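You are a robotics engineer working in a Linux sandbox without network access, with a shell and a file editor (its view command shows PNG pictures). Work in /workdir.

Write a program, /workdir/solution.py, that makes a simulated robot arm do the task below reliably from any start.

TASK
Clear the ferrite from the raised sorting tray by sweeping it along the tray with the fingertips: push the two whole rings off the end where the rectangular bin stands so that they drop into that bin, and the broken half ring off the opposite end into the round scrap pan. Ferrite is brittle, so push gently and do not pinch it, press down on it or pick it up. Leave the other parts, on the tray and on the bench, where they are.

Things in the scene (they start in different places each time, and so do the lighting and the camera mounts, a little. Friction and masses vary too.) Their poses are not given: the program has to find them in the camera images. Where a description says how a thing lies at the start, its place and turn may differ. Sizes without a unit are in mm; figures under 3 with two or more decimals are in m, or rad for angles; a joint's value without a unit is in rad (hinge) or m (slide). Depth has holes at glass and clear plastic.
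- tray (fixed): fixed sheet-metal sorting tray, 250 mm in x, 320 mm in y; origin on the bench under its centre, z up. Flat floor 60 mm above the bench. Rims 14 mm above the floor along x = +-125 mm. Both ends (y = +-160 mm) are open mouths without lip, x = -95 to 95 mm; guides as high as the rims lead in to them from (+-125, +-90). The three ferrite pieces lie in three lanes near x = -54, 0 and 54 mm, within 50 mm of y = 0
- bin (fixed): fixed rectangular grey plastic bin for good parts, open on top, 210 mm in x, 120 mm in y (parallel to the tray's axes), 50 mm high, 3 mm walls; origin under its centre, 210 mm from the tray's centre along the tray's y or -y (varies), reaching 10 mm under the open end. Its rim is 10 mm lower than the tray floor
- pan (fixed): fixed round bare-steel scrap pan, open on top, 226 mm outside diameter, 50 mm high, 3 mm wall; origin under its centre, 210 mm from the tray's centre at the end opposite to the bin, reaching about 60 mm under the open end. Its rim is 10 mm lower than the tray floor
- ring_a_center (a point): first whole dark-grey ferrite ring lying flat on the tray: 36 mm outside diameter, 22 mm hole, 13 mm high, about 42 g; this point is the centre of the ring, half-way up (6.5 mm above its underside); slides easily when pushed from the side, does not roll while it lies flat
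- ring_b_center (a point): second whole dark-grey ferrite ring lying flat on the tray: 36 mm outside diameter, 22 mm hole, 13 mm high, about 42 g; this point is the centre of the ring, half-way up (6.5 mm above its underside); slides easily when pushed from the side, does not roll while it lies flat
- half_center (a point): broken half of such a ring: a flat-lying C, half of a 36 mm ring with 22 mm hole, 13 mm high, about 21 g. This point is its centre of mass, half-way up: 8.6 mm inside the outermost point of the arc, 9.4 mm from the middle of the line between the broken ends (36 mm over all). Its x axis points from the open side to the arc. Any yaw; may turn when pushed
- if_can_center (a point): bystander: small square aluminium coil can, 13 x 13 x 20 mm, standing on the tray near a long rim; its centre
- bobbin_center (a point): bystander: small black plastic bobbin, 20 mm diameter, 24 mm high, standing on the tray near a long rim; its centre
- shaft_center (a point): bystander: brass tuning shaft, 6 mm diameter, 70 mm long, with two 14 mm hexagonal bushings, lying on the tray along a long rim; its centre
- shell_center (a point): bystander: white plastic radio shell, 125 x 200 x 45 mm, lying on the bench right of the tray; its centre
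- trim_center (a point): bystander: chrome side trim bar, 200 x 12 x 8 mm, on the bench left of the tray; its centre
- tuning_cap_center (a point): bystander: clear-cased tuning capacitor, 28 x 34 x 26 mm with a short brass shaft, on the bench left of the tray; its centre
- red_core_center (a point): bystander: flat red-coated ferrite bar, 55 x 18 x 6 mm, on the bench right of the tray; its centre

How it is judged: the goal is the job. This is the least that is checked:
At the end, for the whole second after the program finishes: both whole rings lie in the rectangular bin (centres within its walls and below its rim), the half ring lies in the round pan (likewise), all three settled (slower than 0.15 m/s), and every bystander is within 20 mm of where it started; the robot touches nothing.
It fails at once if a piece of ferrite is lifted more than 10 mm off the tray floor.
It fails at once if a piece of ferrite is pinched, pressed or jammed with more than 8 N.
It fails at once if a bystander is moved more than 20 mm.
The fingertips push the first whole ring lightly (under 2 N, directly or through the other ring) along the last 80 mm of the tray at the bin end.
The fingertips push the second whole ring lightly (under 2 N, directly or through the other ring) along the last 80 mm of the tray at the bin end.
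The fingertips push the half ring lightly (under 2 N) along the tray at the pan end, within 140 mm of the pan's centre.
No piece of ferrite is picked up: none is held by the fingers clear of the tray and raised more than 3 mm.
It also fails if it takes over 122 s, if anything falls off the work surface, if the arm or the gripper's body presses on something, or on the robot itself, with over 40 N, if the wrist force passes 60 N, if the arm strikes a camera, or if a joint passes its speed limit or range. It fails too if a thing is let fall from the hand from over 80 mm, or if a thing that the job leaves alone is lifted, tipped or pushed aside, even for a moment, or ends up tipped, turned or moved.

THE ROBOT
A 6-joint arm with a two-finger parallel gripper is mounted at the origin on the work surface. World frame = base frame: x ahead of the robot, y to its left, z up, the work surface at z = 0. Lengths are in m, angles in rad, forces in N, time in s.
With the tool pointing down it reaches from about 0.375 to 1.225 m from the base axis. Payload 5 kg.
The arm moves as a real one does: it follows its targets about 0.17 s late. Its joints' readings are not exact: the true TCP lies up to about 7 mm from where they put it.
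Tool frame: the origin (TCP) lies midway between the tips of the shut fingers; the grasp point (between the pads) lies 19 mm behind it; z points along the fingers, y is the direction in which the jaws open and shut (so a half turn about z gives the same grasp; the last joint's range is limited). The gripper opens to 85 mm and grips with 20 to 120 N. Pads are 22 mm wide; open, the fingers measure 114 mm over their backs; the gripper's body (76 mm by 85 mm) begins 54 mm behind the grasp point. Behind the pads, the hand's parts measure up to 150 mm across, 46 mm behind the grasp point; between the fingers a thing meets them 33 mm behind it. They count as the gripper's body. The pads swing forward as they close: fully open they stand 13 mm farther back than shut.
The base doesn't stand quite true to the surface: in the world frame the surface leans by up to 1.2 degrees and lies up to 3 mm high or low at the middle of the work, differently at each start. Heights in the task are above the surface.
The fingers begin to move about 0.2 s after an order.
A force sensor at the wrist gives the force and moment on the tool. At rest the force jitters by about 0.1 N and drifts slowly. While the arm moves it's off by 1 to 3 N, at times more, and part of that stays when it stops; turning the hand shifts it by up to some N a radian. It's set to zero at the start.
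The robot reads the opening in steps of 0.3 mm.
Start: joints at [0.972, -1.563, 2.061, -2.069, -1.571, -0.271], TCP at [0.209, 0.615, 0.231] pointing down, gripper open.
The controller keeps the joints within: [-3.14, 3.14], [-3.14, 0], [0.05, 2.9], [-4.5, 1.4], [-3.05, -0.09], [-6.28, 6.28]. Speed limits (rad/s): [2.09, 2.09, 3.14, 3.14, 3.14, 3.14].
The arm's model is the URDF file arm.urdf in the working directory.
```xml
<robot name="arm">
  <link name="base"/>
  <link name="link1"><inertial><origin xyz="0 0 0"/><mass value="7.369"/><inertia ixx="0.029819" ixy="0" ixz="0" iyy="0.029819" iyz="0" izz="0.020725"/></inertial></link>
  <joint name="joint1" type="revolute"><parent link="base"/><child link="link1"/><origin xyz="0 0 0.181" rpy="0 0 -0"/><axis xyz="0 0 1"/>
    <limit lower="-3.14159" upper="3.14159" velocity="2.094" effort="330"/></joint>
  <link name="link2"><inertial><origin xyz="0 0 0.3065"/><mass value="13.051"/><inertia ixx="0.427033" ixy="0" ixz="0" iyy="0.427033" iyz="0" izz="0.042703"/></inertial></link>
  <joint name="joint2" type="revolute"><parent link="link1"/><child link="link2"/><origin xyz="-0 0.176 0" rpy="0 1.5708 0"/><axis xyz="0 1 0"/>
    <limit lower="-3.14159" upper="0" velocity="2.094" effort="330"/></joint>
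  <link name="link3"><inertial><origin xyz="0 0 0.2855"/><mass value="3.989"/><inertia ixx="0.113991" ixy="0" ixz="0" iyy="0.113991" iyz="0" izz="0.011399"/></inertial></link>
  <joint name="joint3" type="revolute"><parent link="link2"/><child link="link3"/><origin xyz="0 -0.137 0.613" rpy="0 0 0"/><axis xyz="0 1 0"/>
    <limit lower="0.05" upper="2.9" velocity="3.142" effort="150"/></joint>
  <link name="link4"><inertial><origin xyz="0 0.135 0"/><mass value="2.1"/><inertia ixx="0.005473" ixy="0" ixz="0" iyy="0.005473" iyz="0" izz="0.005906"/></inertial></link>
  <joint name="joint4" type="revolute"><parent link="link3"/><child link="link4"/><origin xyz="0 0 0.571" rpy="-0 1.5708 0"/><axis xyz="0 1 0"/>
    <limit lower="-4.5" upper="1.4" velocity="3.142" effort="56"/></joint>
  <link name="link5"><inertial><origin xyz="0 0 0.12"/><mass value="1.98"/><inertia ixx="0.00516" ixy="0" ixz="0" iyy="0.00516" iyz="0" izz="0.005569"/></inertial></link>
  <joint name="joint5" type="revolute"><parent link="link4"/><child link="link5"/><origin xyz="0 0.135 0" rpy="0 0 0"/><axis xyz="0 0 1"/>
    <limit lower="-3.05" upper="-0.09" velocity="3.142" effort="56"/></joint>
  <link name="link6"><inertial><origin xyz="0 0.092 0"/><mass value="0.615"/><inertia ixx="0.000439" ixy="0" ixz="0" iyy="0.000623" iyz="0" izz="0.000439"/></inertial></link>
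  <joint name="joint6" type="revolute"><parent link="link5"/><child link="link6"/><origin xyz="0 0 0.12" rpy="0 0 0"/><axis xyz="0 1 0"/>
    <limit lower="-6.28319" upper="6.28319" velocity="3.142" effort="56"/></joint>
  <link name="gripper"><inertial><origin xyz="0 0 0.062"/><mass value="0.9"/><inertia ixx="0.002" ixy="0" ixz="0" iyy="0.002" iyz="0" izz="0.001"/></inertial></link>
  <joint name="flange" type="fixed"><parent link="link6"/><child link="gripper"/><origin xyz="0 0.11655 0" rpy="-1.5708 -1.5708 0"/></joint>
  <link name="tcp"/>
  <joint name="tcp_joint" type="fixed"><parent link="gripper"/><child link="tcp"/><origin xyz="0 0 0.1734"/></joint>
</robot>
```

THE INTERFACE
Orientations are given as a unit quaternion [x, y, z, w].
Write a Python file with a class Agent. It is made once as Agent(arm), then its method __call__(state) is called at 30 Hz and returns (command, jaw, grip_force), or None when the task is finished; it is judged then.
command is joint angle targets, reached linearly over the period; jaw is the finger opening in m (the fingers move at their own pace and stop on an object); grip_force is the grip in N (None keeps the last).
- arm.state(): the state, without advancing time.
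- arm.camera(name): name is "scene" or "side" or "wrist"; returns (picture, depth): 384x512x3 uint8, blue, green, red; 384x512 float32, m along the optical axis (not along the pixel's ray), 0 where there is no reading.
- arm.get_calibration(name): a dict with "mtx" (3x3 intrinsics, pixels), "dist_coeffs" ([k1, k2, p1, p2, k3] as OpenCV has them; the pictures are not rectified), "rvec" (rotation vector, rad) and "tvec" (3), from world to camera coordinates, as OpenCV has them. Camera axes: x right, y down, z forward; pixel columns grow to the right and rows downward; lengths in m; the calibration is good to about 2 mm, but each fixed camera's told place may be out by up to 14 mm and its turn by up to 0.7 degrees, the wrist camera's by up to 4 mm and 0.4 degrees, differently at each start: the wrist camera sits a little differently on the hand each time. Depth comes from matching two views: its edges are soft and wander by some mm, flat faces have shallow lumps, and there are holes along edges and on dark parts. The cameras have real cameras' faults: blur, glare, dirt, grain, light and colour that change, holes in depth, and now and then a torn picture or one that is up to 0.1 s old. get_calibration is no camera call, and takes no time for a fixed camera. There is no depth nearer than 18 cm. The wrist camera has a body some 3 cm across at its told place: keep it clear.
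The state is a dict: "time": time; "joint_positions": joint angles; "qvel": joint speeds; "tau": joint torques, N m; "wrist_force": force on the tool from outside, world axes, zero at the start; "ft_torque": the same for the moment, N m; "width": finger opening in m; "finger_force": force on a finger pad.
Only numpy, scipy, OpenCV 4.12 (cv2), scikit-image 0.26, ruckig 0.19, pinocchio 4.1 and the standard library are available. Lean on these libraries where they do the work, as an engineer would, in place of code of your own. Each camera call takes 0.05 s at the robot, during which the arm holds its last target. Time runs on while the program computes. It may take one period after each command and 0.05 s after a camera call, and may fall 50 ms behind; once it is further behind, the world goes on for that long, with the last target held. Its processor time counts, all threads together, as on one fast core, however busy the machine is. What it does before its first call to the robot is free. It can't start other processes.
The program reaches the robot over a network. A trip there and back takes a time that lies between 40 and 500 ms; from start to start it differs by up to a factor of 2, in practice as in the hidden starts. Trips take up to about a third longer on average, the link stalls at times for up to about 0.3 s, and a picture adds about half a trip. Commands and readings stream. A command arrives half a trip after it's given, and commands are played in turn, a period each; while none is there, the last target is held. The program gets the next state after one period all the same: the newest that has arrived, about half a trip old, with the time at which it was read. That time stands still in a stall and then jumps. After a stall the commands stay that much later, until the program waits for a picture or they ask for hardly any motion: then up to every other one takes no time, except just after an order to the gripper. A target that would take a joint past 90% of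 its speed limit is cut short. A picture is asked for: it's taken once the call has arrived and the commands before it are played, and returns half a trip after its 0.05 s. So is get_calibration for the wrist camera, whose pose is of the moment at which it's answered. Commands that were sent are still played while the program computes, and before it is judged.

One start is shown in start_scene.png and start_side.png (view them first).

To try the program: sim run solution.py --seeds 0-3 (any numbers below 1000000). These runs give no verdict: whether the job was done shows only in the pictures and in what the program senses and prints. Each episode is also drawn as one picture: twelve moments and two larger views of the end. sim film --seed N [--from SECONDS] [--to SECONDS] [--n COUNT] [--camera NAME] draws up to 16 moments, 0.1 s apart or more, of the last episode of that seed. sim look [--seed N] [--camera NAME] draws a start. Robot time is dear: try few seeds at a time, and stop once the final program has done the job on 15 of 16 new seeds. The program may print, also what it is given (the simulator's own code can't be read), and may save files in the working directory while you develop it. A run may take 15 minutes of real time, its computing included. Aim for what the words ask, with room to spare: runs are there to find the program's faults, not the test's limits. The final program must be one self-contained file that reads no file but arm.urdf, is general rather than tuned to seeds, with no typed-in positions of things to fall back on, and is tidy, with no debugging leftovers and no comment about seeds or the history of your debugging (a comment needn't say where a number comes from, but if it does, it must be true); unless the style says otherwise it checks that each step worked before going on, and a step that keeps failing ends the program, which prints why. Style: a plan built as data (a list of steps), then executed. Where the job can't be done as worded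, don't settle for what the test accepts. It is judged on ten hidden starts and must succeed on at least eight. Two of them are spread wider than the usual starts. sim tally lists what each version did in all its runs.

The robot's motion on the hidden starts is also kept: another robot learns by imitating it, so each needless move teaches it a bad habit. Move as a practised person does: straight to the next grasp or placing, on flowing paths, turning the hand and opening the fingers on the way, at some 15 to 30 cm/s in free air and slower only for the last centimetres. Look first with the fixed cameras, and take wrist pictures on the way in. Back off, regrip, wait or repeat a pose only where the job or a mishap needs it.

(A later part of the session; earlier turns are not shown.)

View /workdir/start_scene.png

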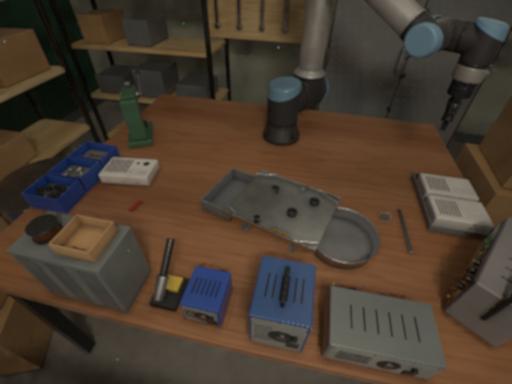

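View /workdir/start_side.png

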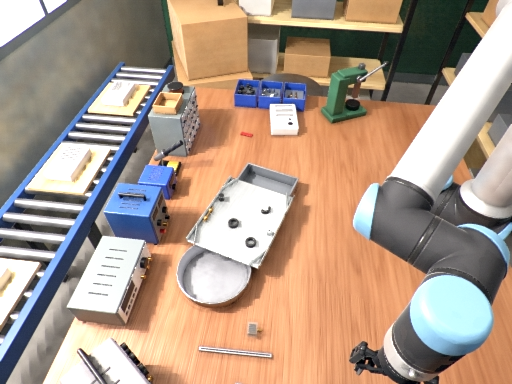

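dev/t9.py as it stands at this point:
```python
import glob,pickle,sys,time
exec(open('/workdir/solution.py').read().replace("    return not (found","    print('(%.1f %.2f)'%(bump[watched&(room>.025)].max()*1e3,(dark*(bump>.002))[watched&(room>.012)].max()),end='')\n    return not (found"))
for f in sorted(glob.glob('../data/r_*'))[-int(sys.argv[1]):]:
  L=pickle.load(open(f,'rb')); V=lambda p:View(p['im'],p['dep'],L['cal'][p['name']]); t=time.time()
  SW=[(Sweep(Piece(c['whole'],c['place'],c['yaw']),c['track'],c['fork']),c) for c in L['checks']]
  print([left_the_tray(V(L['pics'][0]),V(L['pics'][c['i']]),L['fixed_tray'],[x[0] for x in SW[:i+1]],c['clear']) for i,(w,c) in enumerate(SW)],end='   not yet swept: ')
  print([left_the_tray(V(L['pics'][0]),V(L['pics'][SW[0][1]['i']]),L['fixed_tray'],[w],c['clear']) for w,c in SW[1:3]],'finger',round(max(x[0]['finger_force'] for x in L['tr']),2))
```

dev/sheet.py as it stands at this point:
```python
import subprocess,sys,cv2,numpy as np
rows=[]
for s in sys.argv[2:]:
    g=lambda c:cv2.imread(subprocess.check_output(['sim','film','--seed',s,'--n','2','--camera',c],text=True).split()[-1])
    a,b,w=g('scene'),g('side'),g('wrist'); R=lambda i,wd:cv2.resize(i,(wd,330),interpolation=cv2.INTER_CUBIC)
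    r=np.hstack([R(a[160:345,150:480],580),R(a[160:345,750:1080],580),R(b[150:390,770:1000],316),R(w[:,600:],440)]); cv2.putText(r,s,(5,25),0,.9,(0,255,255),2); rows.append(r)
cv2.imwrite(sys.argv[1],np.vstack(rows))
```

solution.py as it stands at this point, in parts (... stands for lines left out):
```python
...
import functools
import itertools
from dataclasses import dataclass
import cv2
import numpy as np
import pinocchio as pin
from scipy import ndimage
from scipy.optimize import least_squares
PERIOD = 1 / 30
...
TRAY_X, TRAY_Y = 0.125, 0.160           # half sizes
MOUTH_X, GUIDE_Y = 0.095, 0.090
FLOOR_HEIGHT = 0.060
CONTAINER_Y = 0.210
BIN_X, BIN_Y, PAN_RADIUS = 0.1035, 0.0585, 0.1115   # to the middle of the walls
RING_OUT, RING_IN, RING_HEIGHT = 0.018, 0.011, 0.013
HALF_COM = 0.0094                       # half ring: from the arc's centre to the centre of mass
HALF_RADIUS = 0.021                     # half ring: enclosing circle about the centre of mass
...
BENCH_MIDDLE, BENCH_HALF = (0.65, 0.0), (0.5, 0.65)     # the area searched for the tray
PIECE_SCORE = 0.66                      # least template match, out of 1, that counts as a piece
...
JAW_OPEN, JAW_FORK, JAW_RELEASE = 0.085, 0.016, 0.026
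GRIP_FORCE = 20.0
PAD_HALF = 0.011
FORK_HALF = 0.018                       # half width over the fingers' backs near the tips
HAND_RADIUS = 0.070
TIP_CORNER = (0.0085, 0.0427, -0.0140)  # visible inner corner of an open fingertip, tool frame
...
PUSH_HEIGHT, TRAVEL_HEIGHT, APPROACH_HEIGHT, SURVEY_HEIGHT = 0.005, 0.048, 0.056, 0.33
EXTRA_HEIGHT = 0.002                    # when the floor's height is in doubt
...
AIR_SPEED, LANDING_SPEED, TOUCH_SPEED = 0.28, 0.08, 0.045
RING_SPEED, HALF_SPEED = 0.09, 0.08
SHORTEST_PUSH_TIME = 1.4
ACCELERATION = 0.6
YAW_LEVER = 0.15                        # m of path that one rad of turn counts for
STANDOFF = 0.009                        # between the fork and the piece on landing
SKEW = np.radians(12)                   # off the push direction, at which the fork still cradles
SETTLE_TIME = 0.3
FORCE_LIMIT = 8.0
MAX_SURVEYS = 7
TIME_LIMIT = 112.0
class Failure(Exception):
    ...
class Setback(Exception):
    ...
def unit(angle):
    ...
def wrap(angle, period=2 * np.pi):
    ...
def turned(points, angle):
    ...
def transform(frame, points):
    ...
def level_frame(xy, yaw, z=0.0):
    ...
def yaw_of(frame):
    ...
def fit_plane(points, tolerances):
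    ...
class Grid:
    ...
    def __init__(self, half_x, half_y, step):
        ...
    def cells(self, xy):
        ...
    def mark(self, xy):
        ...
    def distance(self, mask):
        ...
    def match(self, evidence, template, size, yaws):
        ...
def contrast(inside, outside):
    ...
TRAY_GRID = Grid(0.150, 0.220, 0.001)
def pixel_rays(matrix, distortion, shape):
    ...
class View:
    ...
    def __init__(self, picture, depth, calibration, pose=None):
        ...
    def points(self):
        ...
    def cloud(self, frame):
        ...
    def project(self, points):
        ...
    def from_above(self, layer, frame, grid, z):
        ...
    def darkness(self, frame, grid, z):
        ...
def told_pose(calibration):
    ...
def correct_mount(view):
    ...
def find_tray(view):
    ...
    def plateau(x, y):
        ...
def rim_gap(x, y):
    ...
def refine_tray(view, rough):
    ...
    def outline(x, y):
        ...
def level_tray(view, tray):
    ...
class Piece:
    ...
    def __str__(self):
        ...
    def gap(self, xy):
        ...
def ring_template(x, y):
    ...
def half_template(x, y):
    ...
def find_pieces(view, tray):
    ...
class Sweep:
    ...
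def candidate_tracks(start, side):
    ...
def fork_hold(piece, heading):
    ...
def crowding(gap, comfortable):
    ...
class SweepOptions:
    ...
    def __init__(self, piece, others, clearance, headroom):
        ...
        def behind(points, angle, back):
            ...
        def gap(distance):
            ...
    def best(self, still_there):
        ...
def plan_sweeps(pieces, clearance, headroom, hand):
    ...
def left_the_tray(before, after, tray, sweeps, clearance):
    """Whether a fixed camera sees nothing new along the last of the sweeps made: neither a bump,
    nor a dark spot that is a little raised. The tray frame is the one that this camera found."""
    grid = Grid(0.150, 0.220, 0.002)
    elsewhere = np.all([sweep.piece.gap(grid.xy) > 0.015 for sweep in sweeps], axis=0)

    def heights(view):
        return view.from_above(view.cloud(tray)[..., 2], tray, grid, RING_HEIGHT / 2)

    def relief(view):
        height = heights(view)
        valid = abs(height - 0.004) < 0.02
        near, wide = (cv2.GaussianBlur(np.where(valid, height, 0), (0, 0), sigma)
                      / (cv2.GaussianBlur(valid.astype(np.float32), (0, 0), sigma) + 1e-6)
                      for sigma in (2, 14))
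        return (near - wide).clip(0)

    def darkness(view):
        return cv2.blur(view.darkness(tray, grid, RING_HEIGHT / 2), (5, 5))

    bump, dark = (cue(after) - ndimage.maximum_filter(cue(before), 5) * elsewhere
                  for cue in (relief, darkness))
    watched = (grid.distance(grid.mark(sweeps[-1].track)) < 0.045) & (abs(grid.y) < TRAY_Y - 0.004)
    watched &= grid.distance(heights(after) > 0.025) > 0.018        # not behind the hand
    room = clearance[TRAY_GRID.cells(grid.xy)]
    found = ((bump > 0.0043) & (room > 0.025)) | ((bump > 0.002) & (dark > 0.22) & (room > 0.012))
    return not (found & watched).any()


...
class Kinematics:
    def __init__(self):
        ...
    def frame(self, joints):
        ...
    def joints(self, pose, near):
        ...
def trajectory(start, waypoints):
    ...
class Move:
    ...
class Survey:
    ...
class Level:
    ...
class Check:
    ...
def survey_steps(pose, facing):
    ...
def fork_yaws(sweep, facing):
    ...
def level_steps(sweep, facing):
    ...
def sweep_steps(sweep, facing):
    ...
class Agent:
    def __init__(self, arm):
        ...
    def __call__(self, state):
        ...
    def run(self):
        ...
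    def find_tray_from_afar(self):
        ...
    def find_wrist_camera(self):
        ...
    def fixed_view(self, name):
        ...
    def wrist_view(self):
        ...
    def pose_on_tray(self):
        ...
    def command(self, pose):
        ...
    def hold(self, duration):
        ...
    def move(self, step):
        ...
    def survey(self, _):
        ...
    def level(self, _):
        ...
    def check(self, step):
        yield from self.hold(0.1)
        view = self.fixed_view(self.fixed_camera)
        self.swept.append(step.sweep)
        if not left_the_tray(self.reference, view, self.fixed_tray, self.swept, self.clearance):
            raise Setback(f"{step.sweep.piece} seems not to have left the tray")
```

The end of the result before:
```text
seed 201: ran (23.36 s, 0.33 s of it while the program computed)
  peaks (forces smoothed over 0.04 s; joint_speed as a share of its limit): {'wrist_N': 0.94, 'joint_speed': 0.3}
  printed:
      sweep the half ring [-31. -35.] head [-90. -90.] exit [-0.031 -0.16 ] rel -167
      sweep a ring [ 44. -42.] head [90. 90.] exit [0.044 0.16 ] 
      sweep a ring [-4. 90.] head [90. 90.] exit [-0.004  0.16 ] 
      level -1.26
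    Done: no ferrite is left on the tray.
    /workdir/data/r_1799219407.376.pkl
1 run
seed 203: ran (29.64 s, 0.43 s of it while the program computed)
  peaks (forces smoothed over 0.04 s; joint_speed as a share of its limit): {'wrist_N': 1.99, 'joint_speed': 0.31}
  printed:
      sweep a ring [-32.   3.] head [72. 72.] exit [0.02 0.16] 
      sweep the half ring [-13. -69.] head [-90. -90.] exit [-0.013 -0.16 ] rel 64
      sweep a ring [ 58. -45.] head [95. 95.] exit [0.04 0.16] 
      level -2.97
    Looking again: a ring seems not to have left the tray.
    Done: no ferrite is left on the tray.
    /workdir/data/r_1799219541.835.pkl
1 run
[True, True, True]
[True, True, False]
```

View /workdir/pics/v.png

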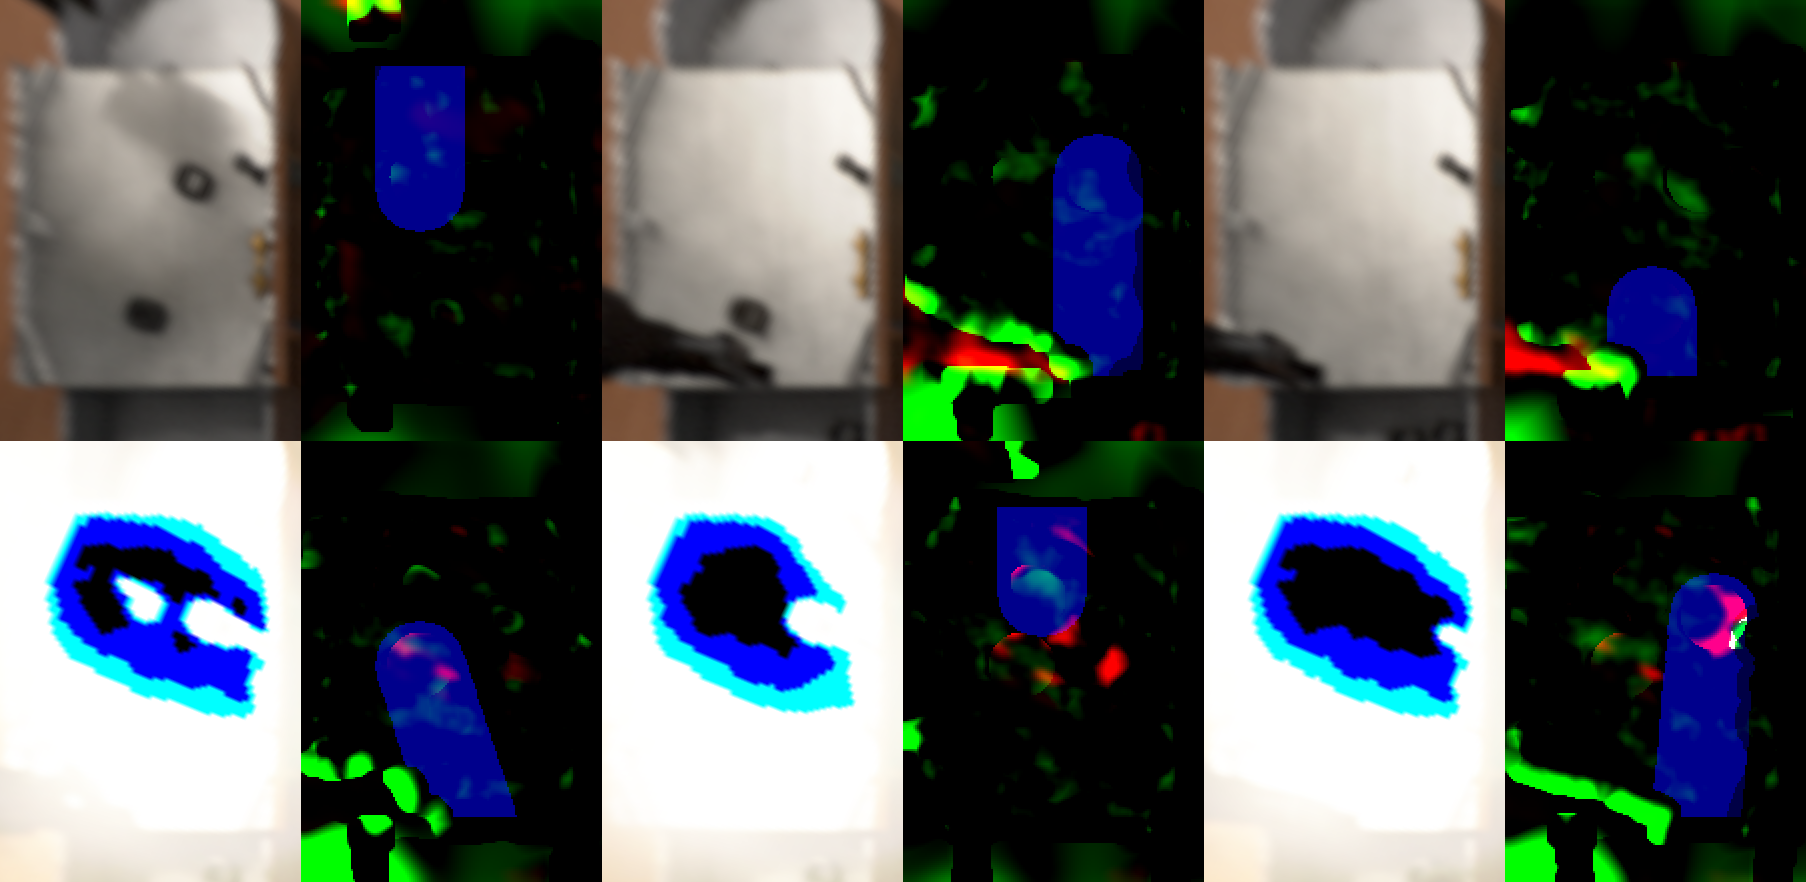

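```bash
cd /workdir; python3 - <<'E'
s=open('solution.py').read()
s=s.replace("""    watched &= grid.distance(heights(after) > 0.025) > 0.018        # not behind the hand
    room = clearance[TRAY_GRID.cells(grid.xy)]
    found = ((bump > 0.0043) & (room > 0.025)) | ((bump > 0.002) & (dark > 0.22) & (room > 0.012))
""","""    watched &= grid.distance(heights(after) > 0.025) > 0.02         # not behind the hand
    # A bystander also covers the floor behind it, as the camera sees it.
    camera = transform(np.linalg.inv(tray), after.pose[:3, 3])
    room = np.min([clearance[TRAY_GRID.cells(grid.xy + (camera[:2] - grid.xy) * z / camera[2])]
                   for z in (0, 0.01, 0.02)], axis=0)
    found = ((bump > 0.0043) & (room > 0.018)) | ((bump > 0.003) & (dark > 0.22) & (room > 0.012))
""")
a=s.index("        view = self.fixed_view(self.fixed_camera)\n        self.swept")
s=s[:a]+'''        self.swept.append(step.sweep)
        for _ in range(2):              # depth noise differs between pictures; a piece stays
            view = self.fixed_view(self.fixed_camera)
            if left_the_tray(self.reference, view, self.fixed_tray, self.swept, self.clearance):
                return
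        raise Setback(f"{step.sweep.piece} seems not to have left the tray")
'''
open('solution.py','w').write(s)
E
cd dev; sed -i 's/room>.025/room>.018/; s/bump>.002/bump>.003/' t9.py; python3 t9.py 99
```

```text
(1.9 -0.00)(2.5 0.00)(2.5 -0.00)[True, True, True]   not yet swept: (8.8 0.46)(6.2 0.54)[False, False] finger 23.77
(2.1 -0.00)(1.9 -0.00)(2.7 -0.00)[True, True, True]   not yet swept: (2.1 -0.00)(7.2 0.42)[True, False] finger 25.56
(1.5 -0.00)(2.1 -0.00)(3.1 0.00)[True, True, True]   not yet swept: (8.3 0.48)(6.0 0.51)[False, False] finger 0.16
(2.3 -0.00)(2.6 -0.00)(2.5 0.00)[True, True, True]   not yet swept: (8.1 0.53)(6.2 0.52)[False, False] finger 0.07
(1.8 0.00)(2.7 -0.00)(2.7 -0.00)[True, True, True]   not yet swept: (7.9 0.30)(7.8 0.35)[False, False] finger 0.17
(1.5 -0.00)(0.8 -0.00)(2.4 -0.00)[True, True, True]   not yet swept: (6.9 0.48)(6.6 0.57)[False, False] finger 0.21
(1.7 0.00)(1.8 -0.00)(2.0 0.00)[True, True, True]   not yet swept: (8.1 0.44)(6.4 0.51)[False, False] finger 0.25
(1.8 -0.00)(2.2 -0.00)(2.4 -0.00)[True, True, True]   not yet swept: (8.3 0.56)(9.5 0.58)[False, False] finger 0.11
(2.2 0.00)(2.9 -0.00)(1.7 -0.00)[True, True, True]   not yet swept: (8.3 0.58)(5.8 0.47)[False, False] finger 0.1
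(1.9 -0.00)(5.5 0.54)(2.0 0.00)(2.9 -0.00)[True, False, True, True]   not yet swept: (7.7 0.47)(2.1 -0.00)[False, True] finger 0.11
(2.7 -0.00)(1.5 -0.00)(3.5 0.00)[True, True, True]   not yet swept: (7.0 0.27)(9.7 0.01)[False, False] finger 0.09
(2.4 -0.00)(2.2 0.00)(1.7 -0.00)[True, True, True]   not yet swept: (7.7 0.47)(7.1 0.52)[False, False] finger 0.16
(2.3 -0.00)(2.5 -0.00)(3.3 0.00)[True, True, True]   not yet swept: (8.5 0.01)(8.4 0.01)[False, False] finger 0.17
(2.0 -0.00)(2.4 -0.00)(3.5 0.00)[True, True, True]   not yet swept: (7.6 0.01)(7.3 0.01)[False, False] finger 0.08
(1.7 -0.00)(2.5 0.00)(2.4 -0.00)[True, True, True]   not yet swept: (8.6 0.46)(7.6 0.52)[False, False] finger 0.29
(2.4 -0.00)(1.7 -0.00)(1.2 -0.00)[True, True, True]   not yet swept: (8.3 0.55)(7.4 0.71)[False, False] finger 0.24
(2.5 -0.00)(3.7 0.00)(2.1 0.88)[True, True, False]   not yet swept: (8.4 0.67)(7.8 0.02)[False, False] finger 0.12
```

```bash
cd /workdir; python3 - <<'E'
s=open('solution.py').read()
s=s.replace("""    found = ((bump > 0.0043) & (room > 0.018)) | ((bump > 0.003) & (dark > 0.22) & (room > 0.012))
""","""    watched &= room > 0.018
    found = (bump > 0.0043) | ((bump > 0.003) & (dark > 0.22))
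""")
open('solution.py','w').write(s)
E
(cd dev; python3 t9.py 99 | grep -o '\[[^]]*\]' | paste - -); for r in 300-303 304-307; do sim run solution.py --seeds $r | grep -v -e drawn -e printed; done; python3 dev/sheet.py pics/s1.png 300 301 302 303; python3 dev/sheet.py pics/s2.png 304 305 306 307
```

View /workdir/pics/s1.png

View /workdir/pics/s2.png

```text
[True, True, True]	[False, False]
[True, True, True]	[True, False]
[True, True, True]	[False, False]
[True, True, True]	[False, False]
[True, True, True]	[False, False]
[True, True, True]	[False, False]
[True, True, True]	[False, False]
[True, True, True]	[False, False]
[True, True, True]	[False, False]
[True, False, True, True]	[False, True]
[True, True, True]	[False, False]
[True, True, True]	[False, False]
[True, True, True]	[False, False]
[True, True, True]	[False, False]
[True, True, True]	[False, False]
[True, True, True]	[False, False]
[True, True, True]	[False, False]
seed 300: ran (26.19 s, 0.25 s of it while the program computed)
  peaks (forces smoothed over 0.04 s; joint_speed as a share of its limit): {'wrist_N': 0.9, 'joint_speed': 0.45}
    Done: no ferrite is left on the tray.
seed 301: ran (27.97 s, 0.28 s of it while the program computed)
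  peaks (forces smoothed over 0.04 s; joint_speed as a share of its limit): {'wrist_N': 0.98, 'joint_speed': 0.27}
    Done: no ferrite is left on the tray.
seed 302: ran (23.36 s, 0.26 s of it while the program computed)
  peaks (forces smoothed over 0.04 s; joint_speed as a share of its limit): {'wrist_N': 0.93, 'joint_speed': 0.27}
    Done: no ferrite is left on the tray.
seed 303: ran (28.89 s, 0.27 s of it while the program computed)
  peaks (forces smoothed over 0.04 s; joint_speed as a share of its limit): {'wrist_N': 1.19, 'joint_speed': 0.26}
    Done: no ferrite is left on the tray.
4 run
seed 304: ran (24.07 s, 0.23 s of it while the program computed)
  peaks (forces smoothed over 0.04 s; joint_speed as a share of its limit): {'wrist_N': 1.97, 'joint_speed': 0.3}
    Done: no ferrite is left on the tray.
seed 305: ran (26.63 s, 0.27 s of it while the program computed)
  peaks (forces smoothed over 0.04 s; joint_speed as a share of its limit): {'wrist_N': 1.62, 'joint_speed': 0.32}
    Done: no ferrite is left on the tray.
seed 306: ran (29.17 s, 0.23 s of it while the program computed)
  peaks (forces smoothed over 0.04 s; joint_speed as a share of its limit): {'wrist_N': 1.29, 'joint_speed': 0.45}
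    Done: no ferrite is left on the tray.
seed 307: ran (28.23 s, 0.28 s of it while the program computed)
  peaks (forces smoothed over 0.04 s; joint_speed as a share of its limit): {'wrist_N': 0.88, 'joint_speed': 0.26}
    The wrist camera: the fingertips are not clear in the wrist picture.
    The wrist camera: the fingertips are not clear in the wrist picture.
    The wrist camera: the fingertips are not clear in the wrist picture.
    Going on with the wrist camera's place as told, and a little higher.
    Done: no ferrite is left on the tray.
4 run
```

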